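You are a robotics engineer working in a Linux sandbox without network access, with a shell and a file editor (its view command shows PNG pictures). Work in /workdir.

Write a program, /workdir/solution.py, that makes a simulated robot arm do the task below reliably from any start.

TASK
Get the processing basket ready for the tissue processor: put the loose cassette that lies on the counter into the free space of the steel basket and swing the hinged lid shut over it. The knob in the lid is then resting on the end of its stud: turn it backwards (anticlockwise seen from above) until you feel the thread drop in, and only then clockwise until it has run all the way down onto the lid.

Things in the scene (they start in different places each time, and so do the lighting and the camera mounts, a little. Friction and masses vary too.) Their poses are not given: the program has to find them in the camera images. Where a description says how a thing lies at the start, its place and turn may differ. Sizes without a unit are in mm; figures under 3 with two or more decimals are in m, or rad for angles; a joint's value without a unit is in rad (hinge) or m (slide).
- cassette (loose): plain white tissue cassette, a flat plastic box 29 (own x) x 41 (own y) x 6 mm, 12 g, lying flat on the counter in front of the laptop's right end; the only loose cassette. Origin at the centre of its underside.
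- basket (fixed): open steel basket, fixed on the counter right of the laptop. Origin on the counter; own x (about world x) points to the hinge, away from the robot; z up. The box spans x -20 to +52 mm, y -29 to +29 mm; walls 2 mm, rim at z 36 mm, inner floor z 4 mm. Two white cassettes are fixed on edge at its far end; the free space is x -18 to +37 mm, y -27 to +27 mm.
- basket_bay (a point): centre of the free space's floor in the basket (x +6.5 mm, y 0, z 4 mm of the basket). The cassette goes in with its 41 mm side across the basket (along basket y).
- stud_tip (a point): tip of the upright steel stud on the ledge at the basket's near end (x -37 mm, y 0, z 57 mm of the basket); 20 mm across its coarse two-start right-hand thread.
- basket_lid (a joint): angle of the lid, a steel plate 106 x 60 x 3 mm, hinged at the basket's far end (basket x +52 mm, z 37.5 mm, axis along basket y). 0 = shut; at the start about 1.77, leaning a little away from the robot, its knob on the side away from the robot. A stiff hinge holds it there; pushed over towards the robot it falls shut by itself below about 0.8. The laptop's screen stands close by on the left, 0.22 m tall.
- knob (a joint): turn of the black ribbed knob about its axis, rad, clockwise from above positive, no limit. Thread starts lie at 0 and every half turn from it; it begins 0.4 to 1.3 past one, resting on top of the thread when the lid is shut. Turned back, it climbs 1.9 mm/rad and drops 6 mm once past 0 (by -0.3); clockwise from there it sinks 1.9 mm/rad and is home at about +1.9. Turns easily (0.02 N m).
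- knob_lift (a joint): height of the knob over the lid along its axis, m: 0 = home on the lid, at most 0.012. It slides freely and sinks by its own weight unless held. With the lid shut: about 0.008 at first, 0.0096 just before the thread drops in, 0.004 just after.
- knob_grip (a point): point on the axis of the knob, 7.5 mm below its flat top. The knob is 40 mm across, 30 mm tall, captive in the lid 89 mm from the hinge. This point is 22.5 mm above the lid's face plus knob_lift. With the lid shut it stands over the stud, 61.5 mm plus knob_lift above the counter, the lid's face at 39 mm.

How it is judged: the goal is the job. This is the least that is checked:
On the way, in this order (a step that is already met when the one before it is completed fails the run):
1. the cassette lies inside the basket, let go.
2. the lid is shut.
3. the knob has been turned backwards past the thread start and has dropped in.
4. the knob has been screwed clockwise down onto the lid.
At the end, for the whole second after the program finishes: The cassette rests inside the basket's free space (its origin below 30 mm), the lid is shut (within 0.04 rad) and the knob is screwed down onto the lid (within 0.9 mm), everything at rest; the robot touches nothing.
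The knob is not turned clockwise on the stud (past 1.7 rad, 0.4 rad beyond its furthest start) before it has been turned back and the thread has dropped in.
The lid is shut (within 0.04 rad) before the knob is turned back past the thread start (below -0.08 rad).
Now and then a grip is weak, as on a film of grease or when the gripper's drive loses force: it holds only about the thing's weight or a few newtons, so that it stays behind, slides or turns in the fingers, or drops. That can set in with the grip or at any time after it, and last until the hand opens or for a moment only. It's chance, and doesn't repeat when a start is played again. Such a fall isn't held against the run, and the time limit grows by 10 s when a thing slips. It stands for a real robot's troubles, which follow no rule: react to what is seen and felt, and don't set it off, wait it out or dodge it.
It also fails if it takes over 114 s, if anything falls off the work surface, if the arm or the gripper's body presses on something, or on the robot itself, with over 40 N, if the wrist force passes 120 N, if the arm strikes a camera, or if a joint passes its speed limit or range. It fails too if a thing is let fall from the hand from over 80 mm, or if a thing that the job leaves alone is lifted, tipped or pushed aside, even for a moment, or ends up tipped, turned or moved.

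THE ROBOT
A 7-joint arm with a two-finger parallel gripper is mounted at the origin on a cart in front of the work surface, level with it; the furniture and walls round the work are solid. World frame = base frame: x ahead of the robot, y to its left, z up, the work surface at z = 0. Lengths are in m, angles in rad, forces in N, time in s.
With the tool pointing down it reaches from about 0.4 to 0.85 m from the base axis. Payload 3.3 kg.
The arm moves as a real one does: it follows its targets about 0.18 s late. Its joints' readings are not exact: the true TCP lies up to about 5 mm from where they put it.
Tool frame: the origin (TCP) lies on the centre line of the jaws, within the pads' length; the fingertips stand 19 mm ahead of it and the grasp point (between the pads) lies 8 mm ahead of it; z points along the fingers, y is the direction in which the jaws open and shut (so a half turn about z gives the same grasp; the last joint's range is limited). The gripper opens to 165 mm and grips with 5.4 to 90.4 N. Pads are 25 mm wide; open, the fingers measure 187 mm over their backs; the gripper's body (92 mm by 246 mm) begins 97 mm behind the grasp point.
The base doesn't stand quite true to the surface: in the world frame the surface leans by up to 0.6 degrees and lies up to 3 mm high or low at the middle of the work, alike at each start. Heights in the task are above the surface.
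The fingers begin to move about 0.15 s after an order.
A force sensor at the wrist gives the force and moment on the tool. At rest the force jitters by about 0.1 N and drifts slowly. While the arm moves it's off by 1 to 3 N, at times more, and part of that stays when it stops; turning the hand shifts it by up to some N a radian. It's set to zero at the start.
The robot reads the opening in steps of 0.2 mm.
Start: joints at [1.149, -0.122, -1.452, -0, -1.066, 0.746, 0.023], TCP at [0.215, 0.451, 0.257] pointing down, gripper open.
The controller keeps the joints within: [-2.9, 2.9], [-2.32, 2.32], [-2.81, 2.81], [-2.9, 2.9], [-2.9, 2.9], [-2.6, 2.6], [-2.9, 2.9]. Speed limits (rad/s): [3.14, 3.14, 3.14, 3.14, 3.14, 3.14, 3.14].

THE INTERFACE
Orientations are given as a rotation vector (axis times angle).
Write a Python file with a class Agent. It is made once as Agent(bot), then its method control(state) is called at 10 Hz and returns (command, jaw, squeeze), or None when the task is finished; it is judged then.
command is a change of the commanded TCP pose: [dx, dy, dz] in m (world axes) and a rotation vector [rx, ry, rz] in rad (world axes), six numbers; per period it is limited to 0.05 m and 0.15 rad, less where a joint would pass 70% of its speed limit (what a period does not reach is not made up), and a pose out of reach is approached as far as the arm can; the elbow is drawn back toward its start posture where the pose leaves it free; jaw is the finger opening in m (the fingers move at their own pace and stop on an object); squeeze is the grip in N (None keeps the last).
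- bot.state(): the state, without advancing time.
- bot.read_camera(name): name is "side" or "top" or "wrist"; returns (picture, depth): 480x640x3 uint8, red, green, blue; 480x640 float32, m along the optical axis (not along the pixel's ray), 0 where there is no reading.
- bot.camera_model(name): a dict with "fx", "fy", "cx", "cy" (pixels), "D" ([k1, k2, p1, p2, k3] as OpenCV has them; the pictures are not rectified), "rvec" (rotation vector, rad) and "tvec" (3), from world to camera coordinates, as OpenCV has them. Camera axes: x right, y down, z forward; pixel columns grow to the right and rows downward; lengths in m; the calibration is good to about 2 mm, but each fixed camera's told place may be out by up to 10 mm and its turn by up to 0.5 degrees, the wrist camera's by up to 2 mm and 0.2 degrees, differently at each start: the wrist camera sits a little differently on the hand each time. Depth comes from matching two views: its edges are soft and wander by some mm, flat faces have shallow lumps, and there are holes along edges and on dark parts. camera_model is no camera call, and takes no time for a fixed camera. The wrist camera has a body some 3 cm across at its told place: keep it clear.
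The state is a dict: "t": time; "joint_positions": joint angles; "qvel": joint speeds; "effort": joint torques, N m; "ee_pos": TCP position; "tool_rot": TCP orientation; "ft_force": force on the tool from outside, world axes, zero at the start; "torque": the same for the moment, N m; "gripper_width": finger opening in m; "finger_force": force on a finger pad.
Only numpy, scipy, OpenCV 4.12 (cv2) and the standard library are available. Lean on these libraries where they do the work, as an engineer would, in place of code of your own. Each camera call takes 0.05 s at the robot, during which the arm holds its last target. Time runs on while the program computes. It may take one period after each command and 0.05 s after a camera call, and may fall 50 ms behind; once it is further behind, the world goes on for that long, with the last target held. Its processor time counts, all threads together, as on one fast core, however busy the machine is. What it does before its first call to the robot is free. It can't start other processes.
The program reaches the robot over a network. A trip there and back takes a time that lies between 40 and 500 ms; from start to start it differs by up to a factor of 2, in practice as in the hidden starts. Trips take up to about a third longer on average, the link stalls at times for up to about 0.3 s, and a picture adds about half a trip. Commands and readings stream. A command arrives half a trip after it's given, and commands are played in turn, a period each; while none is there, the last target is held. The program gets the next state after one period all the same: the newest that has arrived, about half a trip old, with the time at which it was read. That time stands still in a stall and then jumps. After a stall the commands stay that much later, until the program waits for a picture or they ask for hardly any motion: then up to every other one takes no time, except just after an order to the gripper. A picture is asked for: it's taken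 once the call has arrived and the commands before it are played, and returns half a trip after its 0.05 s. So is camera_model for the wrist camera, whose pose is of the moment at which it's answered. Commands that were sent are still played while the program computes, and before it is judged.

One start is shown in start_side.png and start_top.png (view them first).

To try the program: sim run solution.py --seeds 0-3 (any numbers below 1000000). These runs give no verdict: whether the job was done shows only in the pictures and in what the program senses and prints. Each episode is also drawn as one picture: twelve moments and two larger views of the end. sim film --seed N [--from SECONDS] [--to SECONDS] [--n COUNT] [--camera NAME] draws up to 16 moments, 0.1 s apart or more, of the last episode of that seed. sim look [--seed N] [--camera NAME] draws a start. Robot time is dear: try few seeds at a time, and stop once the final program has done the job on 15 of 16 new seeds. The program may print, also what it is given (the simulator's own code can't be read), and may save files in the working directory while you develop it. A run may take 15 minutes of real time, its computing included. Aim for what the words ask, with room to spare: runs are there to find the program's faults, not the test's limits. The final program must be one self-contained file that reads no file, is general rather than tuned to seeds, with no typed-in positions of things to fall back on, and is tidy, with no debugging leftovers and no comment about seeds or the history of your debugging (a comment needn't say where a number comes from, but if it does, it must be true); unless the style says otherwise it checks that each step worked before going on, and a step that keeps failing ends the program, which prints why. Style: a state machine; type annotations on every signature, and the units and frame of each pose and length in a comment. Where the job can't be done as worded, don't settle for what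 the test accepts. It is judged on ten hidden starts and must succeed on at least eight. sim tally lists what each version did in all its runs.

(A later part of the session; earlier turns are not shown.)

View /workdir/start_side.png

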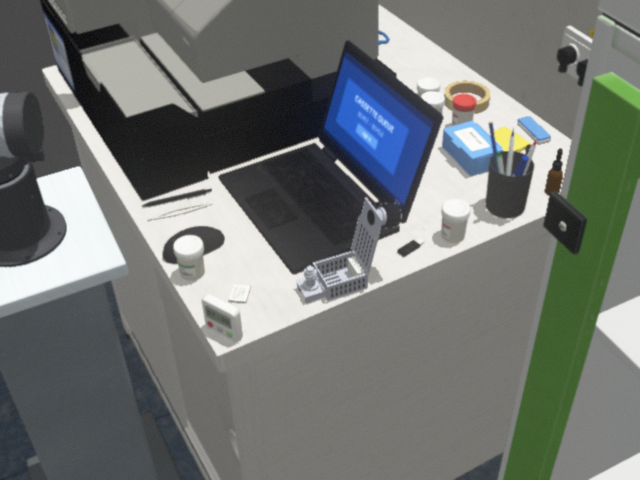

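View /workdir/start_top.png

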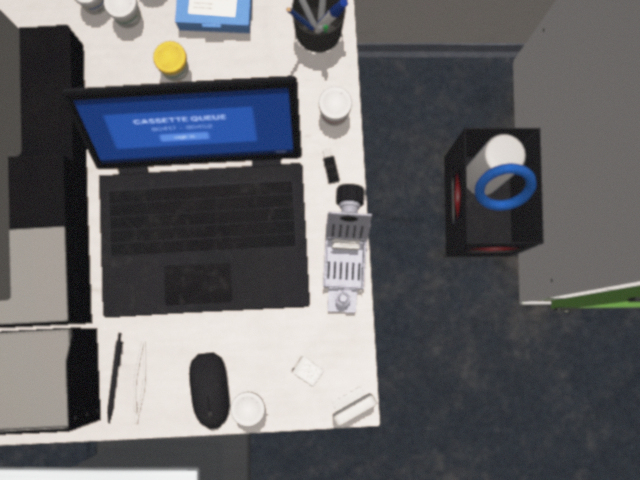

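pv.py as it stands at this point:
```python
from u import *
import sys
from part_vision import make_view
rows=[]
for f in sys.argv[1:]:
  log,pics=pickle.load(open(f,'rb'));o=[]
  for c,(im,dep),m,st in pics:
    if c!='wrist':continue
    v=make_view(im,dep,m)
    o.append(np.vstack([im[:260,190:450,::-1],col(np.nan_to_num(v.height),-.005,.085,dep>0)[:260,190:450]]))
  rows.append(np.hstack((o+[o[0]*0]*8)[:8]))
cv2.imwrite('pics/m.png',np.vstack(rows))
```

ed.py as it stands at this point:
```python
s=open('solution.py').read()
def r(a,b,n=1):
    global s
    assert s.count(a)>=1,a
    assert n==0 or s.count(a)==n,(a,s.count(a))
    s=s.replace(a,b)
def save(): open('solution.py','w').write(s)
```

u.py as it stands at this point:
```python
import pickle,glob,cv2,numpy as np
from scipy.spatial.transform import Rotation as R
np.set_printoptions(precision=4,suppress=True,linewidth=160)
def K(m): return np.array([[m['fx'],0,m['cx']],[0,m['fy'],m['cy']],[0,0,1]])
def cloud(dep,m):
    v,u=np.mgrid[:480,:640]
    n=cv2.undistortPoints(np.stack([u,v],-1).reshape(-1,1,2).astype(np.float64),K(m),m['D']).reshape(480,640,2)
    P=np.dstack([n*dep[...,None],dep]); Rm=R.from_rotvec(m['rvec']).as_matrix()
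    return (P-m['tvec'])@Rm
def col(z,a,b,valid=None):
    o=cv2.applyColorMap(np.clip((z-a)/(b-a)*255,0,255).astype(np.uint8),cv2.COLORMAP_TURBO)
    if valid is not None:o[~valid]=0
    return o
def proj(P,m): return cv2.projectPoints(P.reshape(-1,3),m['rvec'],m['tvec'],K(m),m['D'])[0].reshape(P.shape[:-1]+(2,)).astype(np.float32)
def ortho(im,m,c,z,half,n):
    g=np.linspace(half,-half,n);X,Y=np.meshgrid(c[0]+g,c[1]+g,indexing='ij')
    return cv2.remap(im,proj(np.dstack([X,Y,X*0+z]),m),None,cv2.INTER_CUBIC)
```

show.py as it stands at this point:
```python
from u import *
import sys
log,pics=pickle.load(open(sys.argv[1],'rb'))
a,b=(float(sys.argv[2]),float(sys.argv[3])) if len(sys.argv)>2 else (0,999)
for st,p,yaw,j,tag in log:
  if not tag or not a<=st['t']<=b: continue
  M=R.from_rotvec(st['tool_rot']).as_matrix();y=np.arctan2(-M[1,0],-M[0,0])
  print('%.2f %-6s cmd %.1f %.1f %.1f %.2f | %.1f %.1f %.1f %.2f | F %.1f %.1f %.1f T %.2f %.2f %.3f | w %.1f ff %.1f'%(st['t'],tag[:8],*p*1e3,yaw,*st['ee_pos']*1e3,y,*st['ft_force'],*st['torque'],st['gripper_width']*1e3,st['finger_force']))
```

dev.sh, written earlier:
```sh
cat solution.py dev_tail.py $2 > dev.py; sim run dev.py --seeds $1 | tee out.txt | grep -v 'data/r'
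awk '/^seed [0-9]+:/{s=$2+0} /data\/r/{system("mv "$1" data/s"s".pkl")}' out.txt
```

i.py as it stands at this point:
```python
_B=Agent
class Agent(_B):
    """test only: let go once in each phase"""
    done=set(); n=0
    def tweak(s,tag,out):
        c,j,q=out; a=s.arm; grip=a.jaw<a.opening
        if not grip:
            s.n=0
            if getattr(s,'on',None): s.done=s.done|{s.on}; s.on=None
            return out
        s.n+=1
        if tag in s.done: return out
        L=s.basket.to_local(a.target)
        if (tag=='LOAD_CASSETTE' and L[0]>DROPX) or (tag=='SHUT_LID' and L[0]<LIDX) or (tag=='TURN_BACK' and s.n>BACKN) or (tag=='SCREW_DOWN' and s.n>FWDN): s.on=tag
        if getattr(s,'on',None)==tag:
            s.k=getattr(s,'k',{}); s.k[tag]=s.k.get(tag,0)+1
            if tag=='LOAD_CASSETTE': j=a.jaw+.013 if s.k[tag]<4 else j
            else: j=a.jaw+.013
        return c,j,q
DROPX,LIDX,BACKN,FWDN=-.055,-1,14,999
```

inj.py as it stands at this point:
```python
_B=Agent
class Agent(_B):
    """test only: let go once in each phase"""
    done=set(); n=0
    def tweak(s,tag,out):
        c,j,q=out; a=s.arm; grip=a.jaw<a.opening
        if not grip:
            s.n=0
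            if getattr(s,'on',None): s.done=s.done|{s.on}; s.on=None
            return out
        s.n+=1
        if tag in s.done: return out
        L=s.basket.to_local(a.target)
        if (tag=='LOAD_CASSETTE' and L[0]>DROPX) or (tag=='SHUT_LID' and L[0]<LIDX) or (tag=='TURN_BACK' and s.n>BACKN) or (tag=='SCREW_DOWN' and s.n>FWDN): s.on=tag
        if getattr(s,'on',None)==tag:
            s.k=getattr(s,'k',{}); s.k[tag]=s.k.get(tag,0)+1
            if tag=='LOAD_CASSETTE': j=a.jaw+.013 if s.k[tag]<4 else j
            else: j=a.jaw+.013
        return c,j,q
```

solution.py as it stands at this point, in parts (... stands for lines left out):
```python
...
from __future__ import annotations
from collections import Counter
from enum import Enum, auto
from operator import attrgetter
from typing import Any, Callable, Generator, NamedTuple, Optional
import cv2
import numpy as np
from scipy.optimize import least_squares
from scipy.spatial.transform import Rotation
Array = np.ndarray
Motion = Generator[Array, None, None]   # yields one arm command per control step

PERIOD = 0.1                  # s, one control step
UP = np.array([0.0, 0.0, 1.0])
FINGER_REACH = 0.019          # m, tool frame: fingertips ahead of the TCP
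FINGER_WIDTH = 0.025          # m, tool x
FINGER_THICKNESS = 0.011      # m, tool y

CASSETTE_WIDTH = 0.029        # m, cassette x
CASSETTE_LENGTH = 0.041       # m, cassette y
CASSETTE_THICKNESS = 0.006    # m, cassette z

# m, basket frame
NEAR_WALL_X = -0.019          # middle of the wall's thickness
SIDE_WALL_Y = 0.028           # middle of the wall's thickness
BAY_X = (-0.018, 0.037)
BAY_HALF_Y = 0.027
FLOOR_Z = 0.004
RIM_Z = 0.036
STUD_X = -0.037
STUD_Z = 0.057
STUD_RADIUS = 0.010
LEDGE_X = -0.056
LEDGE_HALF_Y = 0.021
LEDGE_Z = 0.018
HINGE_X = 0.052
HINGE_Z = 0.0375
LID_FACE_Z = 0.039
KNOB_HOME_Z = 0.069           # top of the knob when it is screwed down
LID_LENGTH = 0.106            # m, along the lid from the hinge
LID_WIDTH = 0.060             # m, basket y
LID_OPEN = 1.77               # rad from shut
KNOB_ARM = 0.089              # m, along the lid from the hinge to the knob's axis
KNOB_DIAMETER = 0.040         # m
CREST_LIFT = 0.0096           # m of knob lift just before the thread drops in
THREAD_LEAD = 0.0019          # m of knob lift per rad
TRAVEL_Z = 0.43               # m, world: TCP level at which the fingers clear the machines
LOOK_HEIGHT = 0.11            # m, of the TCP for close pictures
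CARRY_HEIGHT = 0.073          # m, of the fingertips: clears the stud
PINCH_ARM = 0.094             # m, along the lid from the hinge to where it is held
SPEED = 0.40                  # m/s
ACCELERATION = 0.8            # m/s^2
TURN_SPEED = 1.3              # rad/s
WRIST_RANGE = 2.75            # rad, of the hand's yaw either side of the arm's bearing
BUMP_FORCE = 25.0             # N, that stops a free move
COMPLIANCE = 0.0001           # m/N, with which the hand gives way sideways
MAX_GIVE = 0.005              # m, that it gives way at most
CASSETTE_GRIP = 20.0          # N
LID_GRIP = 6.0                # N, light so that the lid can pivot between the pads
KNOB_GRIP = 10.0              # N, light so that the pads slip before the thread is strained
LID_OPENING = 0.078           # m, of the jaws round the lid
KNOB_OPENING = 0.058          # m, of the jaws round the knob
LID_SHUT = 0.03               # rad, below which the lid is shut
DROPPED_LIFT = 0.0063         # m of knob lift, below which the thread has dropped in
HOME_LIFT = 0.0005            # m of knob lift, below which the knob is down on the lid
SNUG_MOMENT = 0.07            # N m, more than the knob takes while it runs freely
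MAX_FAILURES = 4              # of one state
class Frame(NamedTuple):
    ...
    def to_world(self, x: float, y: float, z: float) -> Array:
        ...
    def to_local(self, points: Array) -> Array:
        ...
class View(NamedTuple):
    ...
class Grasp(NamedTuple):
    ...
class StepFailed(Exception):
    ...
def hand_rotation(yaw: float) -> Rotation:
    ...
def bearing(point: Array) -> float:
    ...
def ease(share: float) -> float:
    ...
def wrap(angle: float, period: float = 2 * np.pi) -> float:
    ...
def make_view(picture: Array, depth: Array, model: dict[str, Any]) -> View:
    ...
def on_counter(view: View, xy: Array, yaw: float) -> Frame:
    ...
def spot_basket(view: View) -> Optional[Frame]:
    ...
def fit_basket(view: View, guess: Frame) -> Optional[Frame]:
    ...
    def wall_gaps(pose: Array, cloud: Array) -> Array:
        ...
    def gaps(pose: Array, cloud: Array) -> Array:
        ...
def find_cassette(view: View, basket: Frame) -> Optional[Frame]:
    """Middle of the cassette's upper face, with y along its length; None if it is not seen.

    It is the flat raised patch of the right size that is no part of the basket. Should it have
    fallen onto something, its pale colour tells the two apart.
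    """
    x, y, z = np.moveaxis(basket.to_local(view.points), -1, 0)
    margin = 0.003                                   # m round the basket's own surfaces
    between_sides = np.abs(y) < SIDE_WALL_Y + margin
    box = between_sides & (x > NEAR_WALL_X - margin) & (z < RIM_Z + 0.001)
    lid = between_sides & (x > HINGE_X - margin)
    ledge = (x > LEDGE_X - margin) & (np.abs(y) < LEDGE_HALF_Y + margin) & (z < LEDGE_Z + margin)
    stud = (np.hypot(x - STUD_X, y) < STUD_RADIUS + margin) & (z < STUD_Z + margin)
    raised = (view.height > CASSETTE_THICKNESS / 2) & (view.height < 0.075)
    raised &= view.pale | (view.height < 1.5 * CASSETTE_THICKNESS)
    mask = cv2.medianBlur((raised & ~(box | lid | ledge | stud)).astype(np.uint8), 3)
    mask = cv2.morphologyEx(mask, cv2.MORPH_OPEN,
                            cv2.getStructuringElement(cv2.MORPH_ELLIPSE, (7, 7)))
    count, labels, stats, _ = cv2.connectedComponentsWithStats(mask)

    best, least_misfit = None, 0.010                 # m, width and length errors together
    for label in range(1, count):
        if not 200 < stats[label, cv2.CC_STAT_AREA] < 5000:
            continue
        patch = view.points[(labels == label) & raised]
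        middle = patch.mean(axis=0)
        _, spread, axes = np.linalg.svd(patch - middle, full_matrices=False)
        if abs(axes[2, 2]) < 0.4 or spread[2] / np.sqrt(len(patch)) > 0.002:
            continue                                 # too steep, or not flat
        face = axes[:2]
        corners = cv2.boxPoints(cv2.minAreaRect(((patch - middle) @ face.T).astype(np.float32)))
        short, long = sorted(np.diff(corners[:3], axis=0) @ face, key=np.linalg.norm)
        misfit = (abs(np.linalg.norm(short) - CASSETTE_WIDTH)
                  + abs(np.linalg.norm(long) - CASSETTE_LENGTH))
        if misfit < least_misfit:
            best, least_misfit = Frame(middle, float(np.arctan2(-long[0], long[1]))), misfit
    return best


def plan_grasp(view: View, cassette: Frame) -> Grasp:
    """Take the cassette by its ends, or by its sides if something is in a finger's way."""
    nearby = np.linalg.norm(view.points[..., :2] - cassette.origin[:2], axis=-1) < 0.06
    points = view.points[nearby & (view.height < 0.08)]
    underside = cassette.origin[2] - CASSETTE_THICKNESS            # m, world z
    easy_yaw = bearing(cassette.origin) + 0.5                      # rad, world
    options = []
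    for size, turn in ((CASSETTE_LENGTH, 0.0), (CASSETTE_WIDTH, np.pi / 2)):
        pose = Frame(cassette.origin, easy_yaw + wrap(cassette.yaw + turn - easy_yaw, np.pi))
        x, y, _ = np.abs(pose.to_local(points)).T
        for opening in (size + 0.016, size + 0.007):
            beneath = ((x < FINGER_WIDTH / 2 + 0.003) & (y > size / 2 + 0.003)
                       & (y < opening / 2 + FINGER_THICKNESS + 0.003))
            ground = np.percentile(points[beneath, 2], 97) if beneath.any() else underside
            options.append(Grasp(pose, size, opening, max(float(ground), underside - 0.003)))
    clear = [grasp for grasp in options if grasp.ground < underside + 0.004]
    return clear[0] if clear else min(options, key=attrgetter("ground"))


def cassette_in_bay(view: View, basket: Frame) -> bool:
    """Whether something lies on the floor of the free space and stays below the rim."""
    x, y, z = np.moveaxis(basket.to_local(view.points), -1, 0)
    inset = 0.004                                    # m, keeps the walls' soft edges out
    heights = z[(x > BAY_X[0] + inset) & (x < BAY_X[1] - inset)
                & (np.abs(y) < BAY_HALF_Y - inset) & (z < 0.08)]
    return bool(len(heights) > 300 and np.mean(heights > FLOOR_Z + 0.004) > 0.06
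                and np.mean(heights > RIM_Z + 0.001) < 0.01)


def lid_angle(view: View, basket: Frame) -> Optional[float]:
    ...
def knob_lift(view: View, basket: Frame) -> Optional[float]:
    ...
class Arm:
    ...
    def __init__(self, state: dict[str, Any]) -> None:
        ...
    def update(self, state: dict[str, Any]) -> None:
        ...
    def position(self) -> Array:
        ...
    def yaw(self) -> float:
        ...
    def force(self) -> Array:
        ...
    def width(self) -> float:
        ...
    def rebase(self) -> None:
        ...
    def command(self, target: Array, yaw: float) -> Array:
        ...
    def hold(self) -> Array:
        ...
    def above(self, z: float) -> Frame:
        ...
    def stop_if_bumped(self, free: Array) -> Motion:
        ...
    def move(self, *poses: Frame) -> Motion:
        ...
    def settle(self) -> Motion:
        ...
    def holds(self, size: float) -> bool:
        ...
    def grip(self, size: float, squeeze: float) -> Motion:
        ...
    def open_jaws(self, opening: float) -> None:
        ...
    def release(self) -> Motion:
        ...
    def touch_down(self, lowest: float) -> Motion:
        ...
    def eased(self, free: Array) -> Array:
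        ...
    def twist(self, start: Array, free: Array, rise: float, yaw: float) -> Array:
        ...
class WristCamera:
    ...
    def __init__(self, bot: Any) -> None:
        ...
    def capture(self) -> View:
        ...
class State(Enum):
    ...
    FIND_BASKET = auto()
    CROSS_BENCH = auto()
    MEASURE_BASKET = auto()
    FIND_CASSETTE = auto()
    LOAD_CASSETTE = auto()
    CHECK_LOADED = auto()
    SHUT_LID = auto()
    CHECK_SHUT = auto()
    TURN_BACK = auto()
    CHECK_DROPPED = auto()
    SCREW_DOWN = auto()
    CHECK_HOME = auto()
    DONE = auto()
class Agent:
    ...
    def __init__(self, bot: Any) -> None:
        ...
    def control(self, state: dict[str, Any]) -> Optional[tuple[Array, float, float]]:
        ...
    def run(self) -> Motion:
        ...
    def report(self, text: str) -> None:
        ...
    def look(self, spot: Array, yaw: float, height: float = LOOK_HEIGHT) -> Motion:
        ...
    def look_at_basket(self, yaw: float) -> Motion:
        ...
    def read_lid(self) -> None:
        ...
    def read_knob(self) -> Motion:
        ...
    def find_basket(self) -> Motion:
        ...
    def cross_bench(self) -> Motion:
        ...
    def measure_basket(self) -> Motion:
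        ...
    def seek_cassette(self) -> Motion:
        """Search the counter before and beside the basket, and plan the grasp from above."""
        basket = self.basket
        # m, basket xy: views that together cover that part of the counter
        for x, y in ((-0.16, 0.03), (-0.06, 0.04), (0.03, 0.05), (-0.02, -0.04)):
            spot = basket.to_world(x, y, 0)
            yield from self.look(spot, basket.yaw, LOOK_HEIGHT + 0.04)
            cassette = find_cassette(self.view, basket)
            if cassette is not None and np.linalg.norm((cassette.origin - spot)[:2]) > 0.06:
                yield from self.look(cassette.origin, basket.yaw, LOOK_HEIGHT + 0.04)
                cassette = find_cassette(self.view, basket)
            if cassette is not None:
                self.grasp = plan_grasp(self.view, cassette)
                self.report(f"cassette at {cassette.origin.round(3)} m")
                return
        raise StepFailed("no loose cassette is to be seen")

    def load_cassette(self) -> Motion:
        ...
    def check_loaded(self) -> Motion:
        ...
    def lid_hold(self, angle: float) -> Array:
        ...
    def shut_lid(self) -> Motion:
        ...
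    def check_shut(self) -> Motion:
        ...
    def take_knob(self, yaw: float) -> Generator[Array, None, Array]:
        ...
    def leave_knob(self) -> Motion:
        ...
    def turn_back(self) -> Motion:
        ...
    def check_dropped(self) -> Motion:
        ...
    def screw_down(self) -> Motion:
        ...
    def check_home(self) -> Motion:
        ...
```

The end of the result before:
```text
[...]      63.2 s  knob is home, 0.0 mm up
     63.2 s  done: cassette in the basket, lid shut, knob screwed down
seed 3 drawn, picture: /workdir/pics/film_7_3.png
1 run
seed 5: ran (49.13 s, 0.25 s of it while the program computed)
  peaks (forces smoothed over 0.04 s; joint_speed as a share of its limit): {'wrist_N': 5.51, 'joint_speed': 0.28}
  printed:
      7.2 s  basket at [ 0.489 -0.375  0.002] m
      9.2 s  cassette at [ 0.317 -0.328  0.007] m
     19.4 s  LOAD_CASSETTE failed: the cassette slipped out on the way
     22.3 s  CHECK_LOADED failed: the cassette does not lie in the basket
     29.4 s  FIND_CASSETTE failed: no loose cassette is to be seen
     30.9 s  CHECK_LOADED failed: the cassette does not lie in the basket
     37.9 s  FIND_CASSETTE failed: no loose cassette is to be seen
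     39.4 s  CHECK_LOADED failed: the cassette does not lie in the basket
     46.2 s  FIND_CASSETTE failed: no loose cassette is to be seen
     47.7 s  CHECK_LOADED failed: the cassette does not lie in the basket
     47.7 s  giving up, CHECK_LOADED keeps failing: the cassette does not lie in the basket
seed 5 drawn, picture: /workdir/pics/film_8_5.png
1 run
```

```bash
cd /workdir; python3 pv.py data/s5.pkl; cp data/s5.pkl data/drop5.pkl; python3 -c "
import cv2;a=cv2.imread('pics/m.png');cv2.imwrite('pics/m.png',cv2.resize(a[:,520:1560],None,fx=1.8,fy=1.8))"
```

View /workdir/pics/m.png

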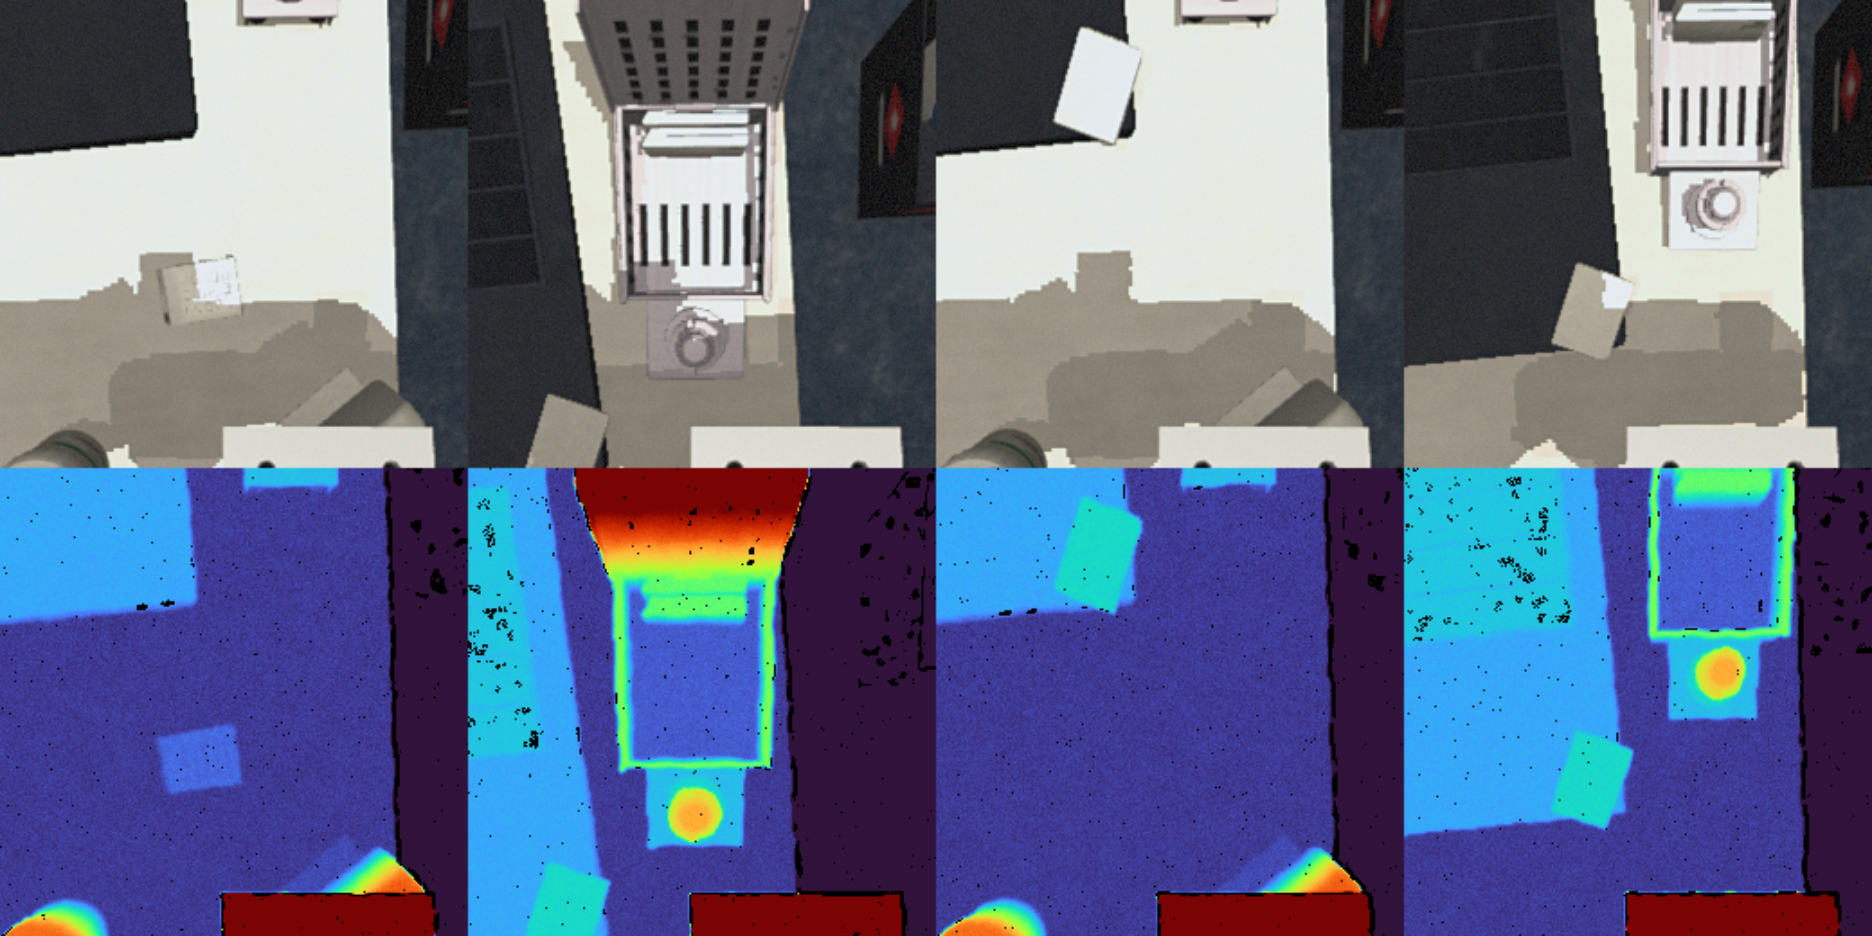

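```bash
cd /workdir; python3 - <<'E'
import ed
from ed import r,save
r('''        patch = view.points[(labels == label) & raised]
        middle = patch.mean(axis=0)
        _, spread, axes = np.linalg.svd(patch - middle, full_matrices=False)
        if abs(axes[2, 2]) < 0.4 or spread[2] / np.sqrt(len(patch)) > 0.002:
''','''        patch = whole = view.points[(labels == label) & raised]
        for band in (0.006, 0.004, 0.003, 0.002):    # m about its plane: sheds the smeared edges
            middle = patch.mean(axis=0)
            axes = np.linalg.svd(patch - middle, full_matrices=False)[2]
            off_plane = np.abs((whole - middle) @ axes[2])
            patch = whole[off_plane <= max(band, np.median(off_plane))]
        if abs(axes[2, 2]) < 0.4 or len(patch) < 0.7 * len(whole):
''')
save()
E
cat > chk.py <<'E'
from u import *
import sys,solution as S
for f in sys.argv[1:]:
  log,pics=pickle.load(open(f,'rb'));print(f);b=None;n=0
  for c,a,m,st in pics[:9]:
    v=S.make_view(*a,m)
    if c=='top': g=S.spot_basket(v);continue
    if b is None:b=S.fit_basket(v,g)
    k=S.find_cassette(v,b);G=k and S.plan_grasp(v,k)
    print('  %.0f'%st['t'],k and (b.to_local(k.origin),round(G.pose.yaw,2),G.size,round(G.opening,3),round(G.ground-k.origin[2],4)),S.cassette_in_bay(v,b),S.lid_angle(v,b))
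E
python3 chk.py data/drop5.pkl data/s[0-3].pkl
```

```text
data/drop5.pkl
  7 None False 1.7082999410226862
  7 None False 1.7092247465771768
  9 (array([-0.1734,  0.0405,  0.0052]), 0.12, 0.041, 0.057, np.float64(-0.0042)) False None
  22 (array([-0.0836,  0.057 ,  0.0219]), 1.19, 0.041, 0.057, np.float64(-0.0065)) False 1.7022509415483424
  24 (array([-0.0855,  0.0582,  0.0218]), 1.18, 0.041, 0.057, np.float64(-0.0066)) False None
  26 (array([-0.0837,  0.0569,  0.022 ]), 1.2, 0.041, 0.057, np.float64(-0.0066)) False None
  28 (array([-0.0839,  0.0606,  0.0221]), -1.63, 0.041, 0.057, np.float64(-0.0055)) False 1.71783684535273
  29 (array([-0.0841,  0.0567,  0.0216]), 1.19, 0.041, 0.057, np.float64(-0.0063)) False 1.6952503227678748
data/s0.pkl
  7 None False 1.7888265573340716
  10 (array([-0.1688,  0.0736,  0.0049]), -0.81, 0.041, 0.057, np.float64(-0.0045)) False None
  24 None True 1.7761488761065074
  34 None False 0.001865781822877232
  42 None False -0.0027106181662075336
  54 None False 0.00033466557181531173
data/s1.pkl
  7 None False 1.7314522247321378
  9 (array([-0.1223, -0.0145,  0.0055]), -1.59, 0.041, 0.057, np.float64(-0.0045)) False None
  24 None True 1.7189016639005066
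  33 None False 0.0006883911465206428
  42 None False 0.0019111057589633988
  52 None False 0.004795801133203253
data/s2.pkl
  8 None False 1.7685768518168055
  10 (array([-0.1366,  0.0482,  0.005 ]), 0.77, 0.041, 0.057, np.float64(-0.0044)) False None
  24 None True 1.748722511783845
  34 None False -0.00025720428894058026
  43 None False -0.005059476616671308
  55 None False 0.0015695466485843405
data/s3.pkl
  7 (array([-0.1101,  0.0931,  0.005 ]), -1.25, 0.041, 0.057, np.float64(-0.0046)) False 1.7084698413546335
  7 (array([-0.11  ,  0.0931,  0.0051]), -1.25, 0.041, 0.057, np.float64(-0.0045)) False 1.7099325315120701
  10 (array([-0.1113,  0.095 ,  0.0046]), -1.22, 0.041, 0.057, np.float64(-0.0044)) False None
  11 (array([-0.1098,  0.0944,  0.005 ]), -1.24, 0.041, 0.057, np.float64(-0.0045)) True None
  26 None True 1.7026877878202336
  35 None True 1.7081205317747865
  44 None False 0.0023144393460638145
  52 None False 0.0008380392743567305
```

```bash
cd /workdir; python3 - <<'E'
import ed
from ed import r,save
r('def plan_grasp(view: View, cassette: Frame) -> Grasp:','def plan_grasp(view: View, cassette: Frame, basket: Frame) -> Grasp:')
r("if something is in a finger's way","if something is in the hand's way")
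r('plan_grasp(self.view, cassette)','plan_grasp(self.view, cassette, basket)')
r('''    options = []
''','''    lid_edge = np.array([basket.to_world(HINGE_X, y, HINGE_Z + LID_LENGTH)
                         for y in np.linspace(-LID_WIDTH / 2, LID_WIDTH / 2, 5)])   # m, world
    options = []
''')
r('''        x, y, _ = np.abs(pose.to_local(points)).T
''','''        lowest = underside - 0.003                                 # m, world z of the fingertips
        if (np.abs(pose.to_local(lid_edge))[:, :2] < BODY_HALF_SIZE).all(axis=1).any():
            lowest = max(lowest, lid_edge[0, 2] - FINGER_LENGTH)
        x, y, _ = np.abs(pose.to_local(points)).T
''')
r('max(float(ground), underside - 0.003)','max(float(ground), lowest)')
r('''FINGER_THICKNESS = 0.011      # m, tool y
''','''FINGER_THICKNESS = 0.011      # m, tool y
FINGER_LENGTH = 0.095         # m, tool z: free length from the fingertips to the hand's body
BODY_HALF_SIZE = (0.046, 0.123)   # m, tool x and y
''')
r('len(heights) > 300','len(heights) > 1500')
save()
E
sed -i 's/else: j=a.jaw+.013/else: j=a.jaw+(.0145 if tag=="SHUT_LID" else .011)/' inj.py
(cat inj.py; echo "DROPX,LIDX,BACKN,FWDN=-.055,-1,14,999") > i.py; bash dev.sh 5 i.py
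(cat inj.py; echo "DROPX,LIDX,BACKN,FWDN=-.03,.025,999,18") > i.py; bash dev.sh 6 i.py; python3 pv.py data/s5.pkl data/s6.pkl
```

View /workdir/pics/m.png

```text
seed 5: ran (60.07 s, 0.35 s of it while the program computed)
  peaks (forces smoothed over 0.04 s; joint_speed as a share of its limit): {'wrist_N': 5.7, 'joint_speed': 0.28}
  printed:
      7.2 s  basket at [ 0.489 -0.375  0.001] m
      9.5 s  cassette at [ 0.316 -0.327  0.006] m
     19.8 s  LOAD_CASSETTE failed: the cassette slipped out on the way
     22.5 s  CHECK_LOADED failed: the cassette does not lie in the basket
     26.0 s  cassette at [ 0.41  -0.359  0.007] m
     32.2 s  LOAD_CASSETTE failed: the jaws closed to 19 mm, not 29 mm
     34.6 s  CHECK_LOADED failed: the cassette does not lie in the basket
     38.2 s  cassette at [ 0.41  -0.359  0.007] m
     45.2 s  LOAD_CASSETTE failed: the jaws closed to 19 mm, not 29 mm
     47.5 s  CHECK_LOADED failed: the cassette does not lie in the basket
     51.0 s  cassette at [ 0.41  -0.359  0.007] m
     58.1 s  LOAD_CASSETTE failed: the jaws closed to 19 mm, not 29 mm
     58.6 s  giving up, LOAD_CASSETTE keeps failing: the jaws closed to 19 mm, not 29 mm
seed 5 drawn, picture: /workdir/pics/film_9_5.png
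1 run
seed 6: ran (73.86 s, 0.33 s of it while the program computed)
  peaks (forces smoothed over 0.04 s; joint_speed as a share of its limit): {'wrist_N': 19.63, 'joint_speed': 0.45}
  printed:
      7.6 s  basket at [ 0.468 -0.38   0.003] m
      9.8 s  cassette at [ 0.299 -0.324  0.008] m
     21.3 s  LOAD_CASSETTE failed: the cassette slipped out on the way
     24.4 s  cassette is in the basket, lid open by 1.79 rad
     29.3 s  SHUT_LID failed: the lid slipped out of the fingers
     31.8 s  CHECK_SHUT failed: the lid stands open by 1.37 rad
     40.7 s  lid is shut (-0.001 rad), knob 8.0 mm up
     47.4 s  felt the knob give way after 1.17 rad backwards
     49.8 s  thread has dropped in, knob 4.7 mm up
     59.6 s  SCREW_DOWN failed: the knob did not come up snug in 4.0 rad
     62.8 s  CHECK_HOME failed: the knob is still 1.8 mm up
     69.2 s  knob came up snug after 1.65 rad clockwise
     72.4 s  knob is home, 0.0 mm up
     72.4 s  done: cassette in the basket, lid shut, knob screwed down
seed 6 drawn, picture: /workdir/pics/film_10_6.png
1 run
```

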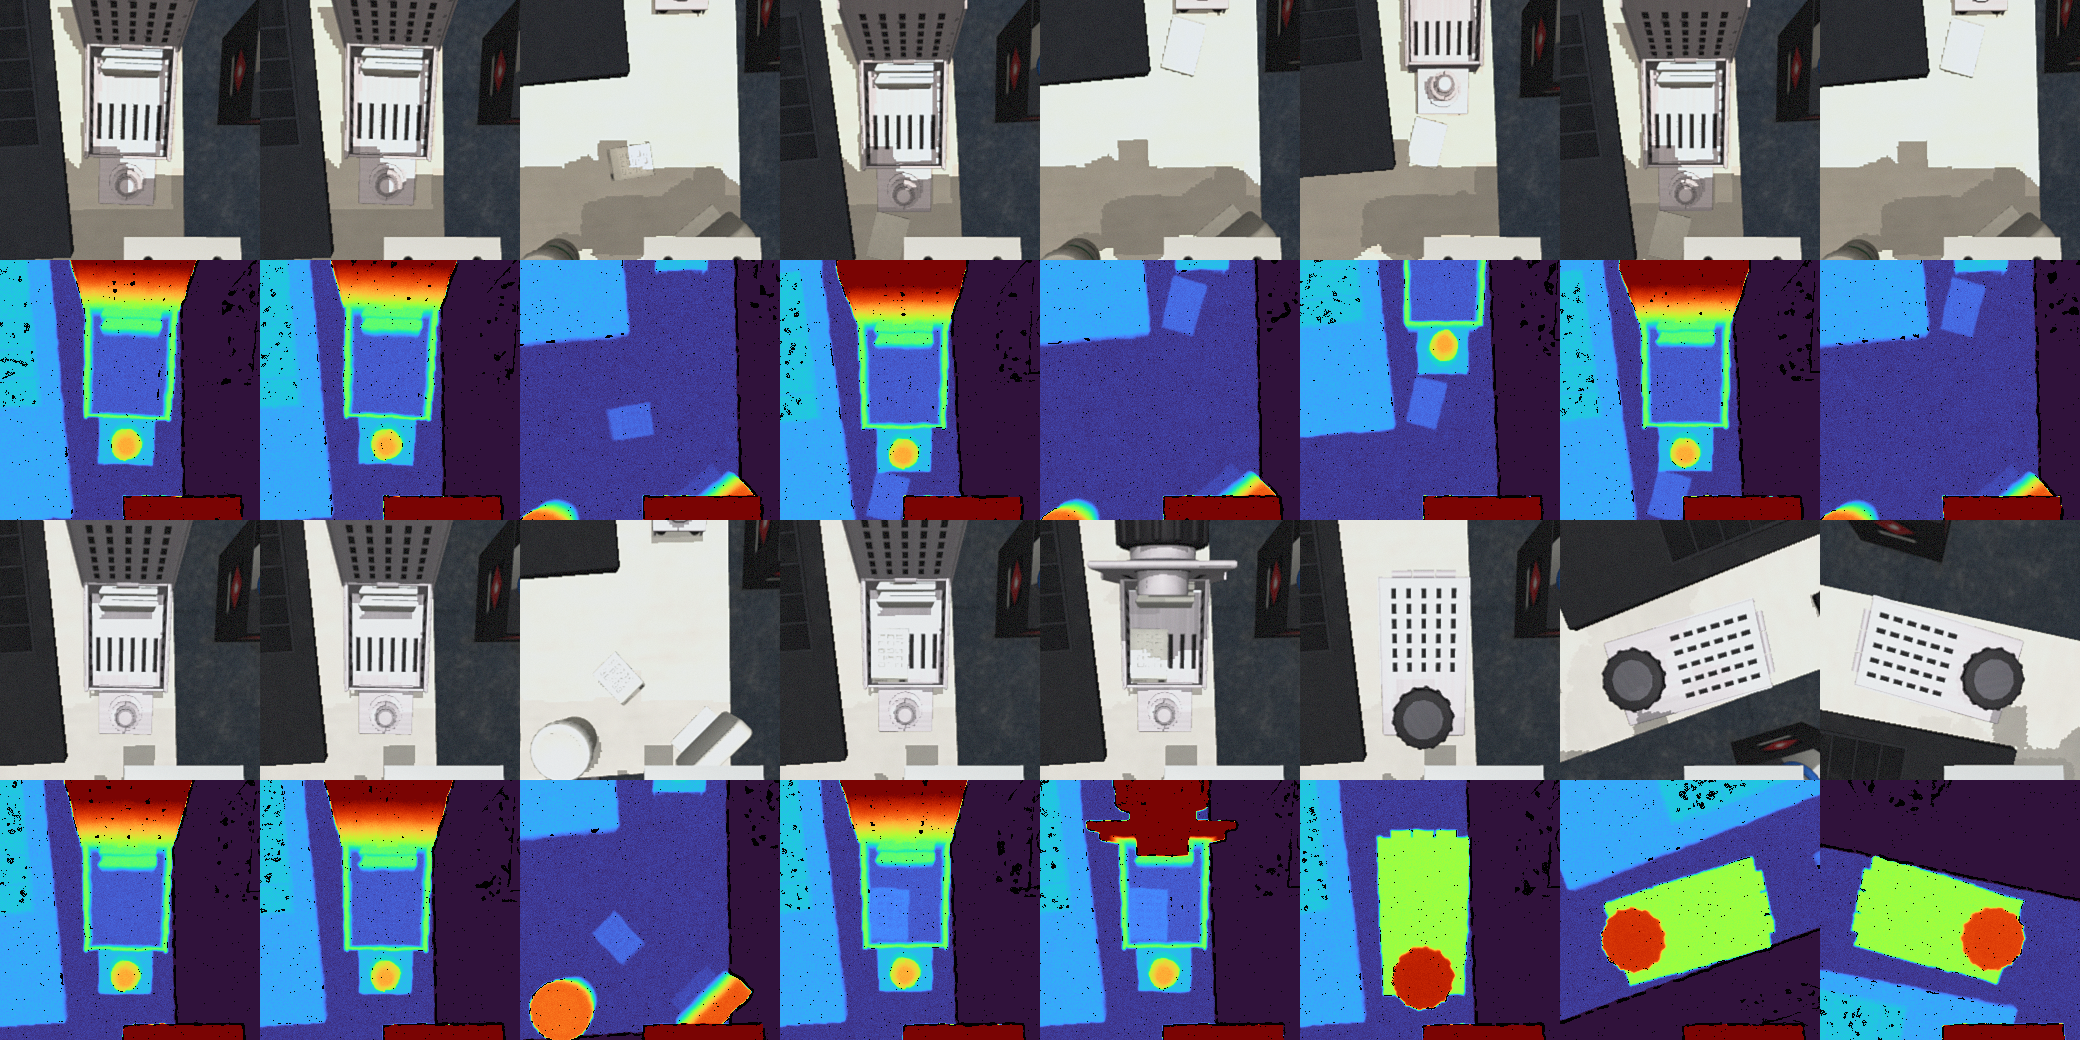

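```bash
cd /workdir; cp data/s5.pkl data/drop5b.pkl; sed -i 's/plan_grasp(v,k)/plan_grasp(v,k,b)/' chk.py; python3 chk.py data/drop5b.pkl; python3 show.py data/s5.pkl 27.5 31.5 | awk 'NR%3==0'; sed -n '/^def plan_grasp/,/^def cassette_in/p' solution.py
```

```text
data/drop5b.pkl
  7 None False 1.7084021518922592
  7 None False 1.7088113401130054
  9 (array([-0.1744,  0.0416,  0.0051]), 0.14, 0.041, 0.057, np.float64(-0.0041)) False None
  22 (array([-0.0786,  0.0128,  0.0059]), -0.29, 0.029, 0.036, np.float64(0.0086)) False 1.7074966134947775
  24 (array([-0.0798,  0.0136,  0.006 ]), -0.32, 0.029, 0.036, np.float64(0.0081)) False None
  26 (array([-0.0792,  0.0126,  0.006 ]), -0.29, 0.029, 0.036, np.float64(0.0079)) False None
  35 (array([-0.0788,  0.0132,  0.0057]), -0.3, 0.029, 0.036, np.float64(0.0087)) False 1.709941599985491
  36 (array([-0.0794,  0.0131,  0.0061]), -0.3, 0.029, 0.036, np.float64(0.0074)) False None
27.69 LOAD_CAS cmd 410.2 -359.3 37.2 -0.29 | 409.3 -360.0 41.0 -0.30 | F 2.7 -1.9 0.0 T -0.09 -0.11 0.086 | w 36.0 ff 0.0
28.01 LOAD_CAS cmd 410.2 -359.3 36.6 -0.29 | 410.5 -359.7 37.7 -0.29 | F 2.5 -1.2 0.2 T -0.07 -0.13 0.079 | w 36.0 ff 0.0
28.29 LOAD_CAS cmd 410.2 -359.3 35.7 -0.29 | 410.7 -359.2 37.1 -0.29 | F 2.6 -1.1 -0.2 T -0.07 -0.13 0.079 | w 36.0 ff 0.0
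28.60 LOAD_CAS cmd 410.2 -359.3 34.8 -0.29 | 410.6 -359.1 36.1 -0.29 | F 2.3 -1.0 -0.1 T -0.07 -0.13 0.080 | w 36.0 ff 0.0
28.91 LOAD_CAS cmd 410.2 -359.3 33.9 -0.29 | 410.6 -359.1 35.3 -0.29 | F 2.4 -1.2 0.8 T -0.04 -0.12 0.079 | w 36.0 ff 0.4
29.18 LOAD_CAS cmd 410.2 -359.3 36.4 -0.29 | 410.6 -359.1 34.9 -0.29 | F 2.3 -1.3 3.6 T 0.02 -0.14 0.075 | w 36.0 ff 1.8
29.49 LOAD_CAS cmd 410.2 -359.3 36.4 -0.29 | 410.6 -359.1 34.9 -0.29 | F 2.5 -1.2 4.0 T 0.01 -0.16 0.073 | w 36.0 ff 2.0
29.81 LOAD_CAS cmd 410.2 -359.3 36.4 -0.29 | 410.6 -359.1 34.9 -0.29 | F 2.4 -1.5 4.3 T -0.06 -0.16 0.070 | w 36.0 ff 2.2
30.10 LOAD_CAS cmd 410.2 -359.3 36.4 -0.29 | 410.5 -358.9 35.3 -0.29 | F 3.0 -1.6 1.0 T -0.22 -0.25 0.067 | w 36.0 ff 0.3
30.40 LOAD_CAS cmd 410.2 -359.3 36.4 -0.29 | 410.0 -358.4 35.7 -0.29 | F 2.3 -0.9 -0.1 T -0.07 -0.14 0.085 | w 36.0 ff 0.0
30.69 LOAD_CAS cmd 410.2 -359.3 36.4 -0.29 | 410.3 -358.6 36.2 -0.29 | F 2.5 -1.0 0.1 T -0.08 -0.14 0.087 | w 19.7 ff 0.0
31.00 LOAD_CAS cmd 410.2 -359.3 36.4 -0.29 | 410.4 -358.6 36.3 -0.29 | F 2.5 -1.0 0.0 T -0.07 -0.14 0.074 | w 18.9 ff 0.0
31.29 LOAD_CAS cmd 410.2 -359.3 36.4 -0.29 | 410.4 -358.7 36.3 -0.29 | F 2.5 -1.0 0.1 T -0.07 -0.14 0.084 | w 18.9 ff 0.0
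def plan_grasp(view: View, cassette: Frame, basket: Frame) -> Grasp:
    """Take the cassette by its ends, or by its sides if something is in the hand's way."""
    nearby = np.linalg.norm(view.points[..., :2] - cassette.origin[:2], axis=-1) < 0.06
    points = view.points[nearby & (view.height < 0.08)]
    underside = cassette.origin[2] - CASSETTE_THICKNESS            # m, world z
    easy_yaw = bearing(cassette.origin) + 0.5                      # rad, world
    lid_edge = np.array([basket.to_world(HINGE_X, y, HINGE_Z + LID_LENGTH)
                         for y in np.linspace(-LID_WIDTH / 2, LID_WIDTH / 2, 5)])   # m, world
    options = []
    for size, turn in ((CASSETTE_LENGTH, 0.0), (CASSETTE_WIDTH, np.pi / 2)):
        pose = Frame(cassette.origin, easy_yaw + wrap(cassette.yaw + turn - easy_yaw, np.pi))
        lowest = underside - 0.003                                 # m, world z of the fingertips
        if (np.abs(pose.to_local(lid_edge))[:, :2] < BODY_HALF_SIZE).all(axis=1).any():
            lowest = max(lowest, lid_edge[0, 2] - FINGER_LENGTH)
        x, y, _ = np.abs(pose.to_local(points)).T
        for opening in (size + 0.016, size + 0.007):
            beneath = ((x < FINGER_WIDTH / 2 + 0.003) & (y > size / 2 + 0.003)
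                       & (y < opening / 2 + FINGER_THICKNESS + 0.003))
            ground = np.percentile(points[beneath, 2], 97) if beneath.any() else underside
            options.append(Grasp(pose, size, opening, max(float(ground), lowest)))
    clear = [grasp for grasp in options if grasp.ground < underside + 0.004]
    return clear[0] if clear else min(options, key=attrgetter("ground"))


def cassette_in_bay(view: View, basket: Frame) -> bool:
```

```bash
cd /workdir; python3 - <<'E'
import ed
from ed import r,save
a=ed.s.index('def plan_grasp');b=ed.s.index('def cassette_in_bay')
ed.s=ed.s[:a]+'''def plan_grasp(view: View, cassette: Frame, basket: Frame) -> Grasp:
    """Take the cassette by its ends; off-centre or by its sides if something is in the way."""
    nearby = np.linalg.norm(view.points[..., :2] - cassette.origin[:2], axis=-1) < 0.06
    points = view.points[nearby & (view.height < 0.08)]
    underside = cassette.origin[2] - CASSETTE_THICKNESS            # m, world z
    easy_yaw = bearing(cassette.origin) + 0.5                      # rad, world
    lid_edge = np.array([basket.to_world(HINGE_X, y, HINGE_Z + LID_LENGTH)
                         for y in np.linspace(-LID_WIDTH / 2, LID_WIDTH / 2, 5)])   # m, world
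    ways = ((CASSETTE_LENGTH, CASSETTE_WIDTH, 0.0), (CASSETTE_WIDTH, CASSETTE_LENGTH, np.pi / 2))
    shares = (0.0, 0.2, -0.2, 0.4, -0.4)             # of the gripped edge, off its middle
    slacks = (0.016, 0.007)                          # m, of the open jaws round the cassette
    blocked = []
    for (size, edge, turn), share, slack in product(ways, shares, slacks):
        yaw = easy_yaw + wrap(cassette.yaw + turn - easy_yaw, np.pi)
        pose = Frame(Frame(cassette.origin, yaw).to_world(share * edge, 0, 0), yaw)
        x, y, _ = np.abs(pose.to_local(points)).T
        beneath = ((x < FINGER_WIDTH / 2 + 0.003) & (y > size / 2 + 0.003)
                   & (y < (size + slack) / 2 + FINGER_THICKNESS + 0.002))
        ground = float(np.percentile(points[beneath, 2], 97)) if beneath.any() else underside
        ground = max(ground, underside - 0.003)
        if (np.abs(pose.to_local(lid_edge))[:, :2] < BODY_HALF_SIZE).all(axis=1).any():
            ground = max(ground, lid_edge[0, 2] - FINGER_LENGTH)
        grasp = Grasp(pose, share * edge, size, size + slack, ground)
        if ground < underside + 0.004:
            return grasp
        blocked.append(grasp)
    return min(blocked, key=attrgetter("ground"))


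'''+ed.s[b:]
r("from operator","from itertools import product\nfrom operator")
r("    pose: Frame               # middle of its upper face, and the hand's yaw\n","    pose: Frame               # point of its upper face between the jaws, and the hand's yaw\n    offset: float             # m, of that point from the face's middle, along the pose's x\n")
r("        drop = basket.to_world(np.mean(BAY_X), 0, tips + FINGER_REACH)\n","        over_bay = Frame(basket.to_world(np.mean(BAY_X), 0, tips + FINGER_REACH), yaw)\n        drop = over_bay.to_world(grasp.offset, 0, 0)                   # m, world, of the TCP\n")
save()
E
python3 chk.py data/drop5b.pkl
(cat inj.py; echo "DROPX,LIDX,BACKN,FWDN=-.055,-1,14,999") > i.py; bash dev.sh 5 i.py
(cat inj.py; echo "DROPX,LIDX,BACKN,FWDN=9,-.02,16,999
_p=product
def product(w,a,b): return _p(w[1:],a[3:],b)") > i.py; bash dev.sh 7 i.py; python3 pv.py data/s5.pkl data/s7.pkl
```

View /workdir/pics/m.png

```text
data/drop5b.pkl
  7 None False 1.7084021518922592
  7 None False 1.7088113401130054
  9 (array([-0.1744,  0.0416,  0.0051]), 0.14, 0.041, 0.057, np.float64(-0.0041)) False None
  22 (array([-0.0786,  0.0128,  0.0059]), -0.29, 0.029, 0.036, np.float64(-0.0011)) False 1.7074966134947775
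  24 (array([-0.0798,  0.0136,  0.006 ]), -0.32, 0.029, 0.036, np.float64(-0.0043)) False None
  26 (array([-0.0792,  0.0126,  0.006 ]), -0.29, 0.029, 0.036, np.float64(-0.0042)) False None
  35 (array([-0.0788,  0.0132,  0.0057]), -0.3, 0.029, 0.036, np.float64(-0.0013)) False 1.709941599985491
  36 (array([-0.0794,  0.0131,  0.0061]), -0.3, 0.029, 0.036, np.float64(-0.0042)) False None
seed 5: ran (72.68 s, 0.42 s of it while the program computed)
  peaks (forces smoothed over 0.04 s; joint_speed as a share of its limit): {'wrist_N': 17.07, 'joint_speed': 0.43}
  printed:
      7.2 s  basket at [ 0.489 -0.375  0.001] m
      9.2 s  cassette at [ 0.317 -0.328  0.007] m
     19.1 s  LOAD_CASSETTE failed: the cassette slipped out on the way
     22.2 s  CHECK_LOADED failed: the cassette does not lie in the basket
     25.8 s  cassette at [ 0.416 -0.298  0.023] m
     37.9 s  cassette is in the basket, lid open by 1.70 rad
     46.8 s  lid is shut (0.001 rad), knob 8.4 mm up
     51.4 s  felt the knob give way after 0.43 rad backwards
     53.8 s  CHECK_DROPPED failed: the knob still rides on the thread, 9.0 mm up
     59.9 s  felt the knob give way after 0.58 rad backwards
     62.1 s  thread has dropped in, knob 4.5 mm up
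     69.2 s  knob came up snug after 2.73 rad clockwise
     71.2 s  knob is home, 0.2 mm up
     71.2 s  done: cassette in the basket, lid shut, knob screwed down
seed 5 drawn, picture: /workdir/pics/film_11_5.png
1 run
seed 7: ran (63.76 s, 0.38 s of it while the program computed)
  peaks (forces smoothed over 0.04 s; joint_speed as a share of its limit): {'wrist_N': 17.38, 'joint_speed': 0.44}
  printed:
      7.4 s  basket at [ 0.474 -0.373  0.002] m
      9.7 s  cassette at [ 0.333 -0.361  0.008] m
     25.9 s  cassette is in the basket, lid open by 1.72 rad
     31.2 s  SHUT_LID failed: the lid slipped out of the fingers
     33.8 s  lid is shut (-0.001 rad), knob 9.1 mm up
     38.7 s  felt the knob give way after 0.52 rad backwards
     41.0 s  CHECK_DROPPED failed: the knob still rides on the thread, 9.5 mm up
     47.8 s  TURN_BACK failed: felt no drop in 1.0 rad
     49.9 s  thread has dropped in, knob 5.8 mm up
     59.1 s  knob came up snug after 3.94 rad clockwise
     62.3 s  knob is home, -0.0 mm up
     62.3 s  done: cassette in the basket, lid shut, knob screwed down
seed 7 drawn, picture: /workdir/pics/film_12_7.png
1 run
```

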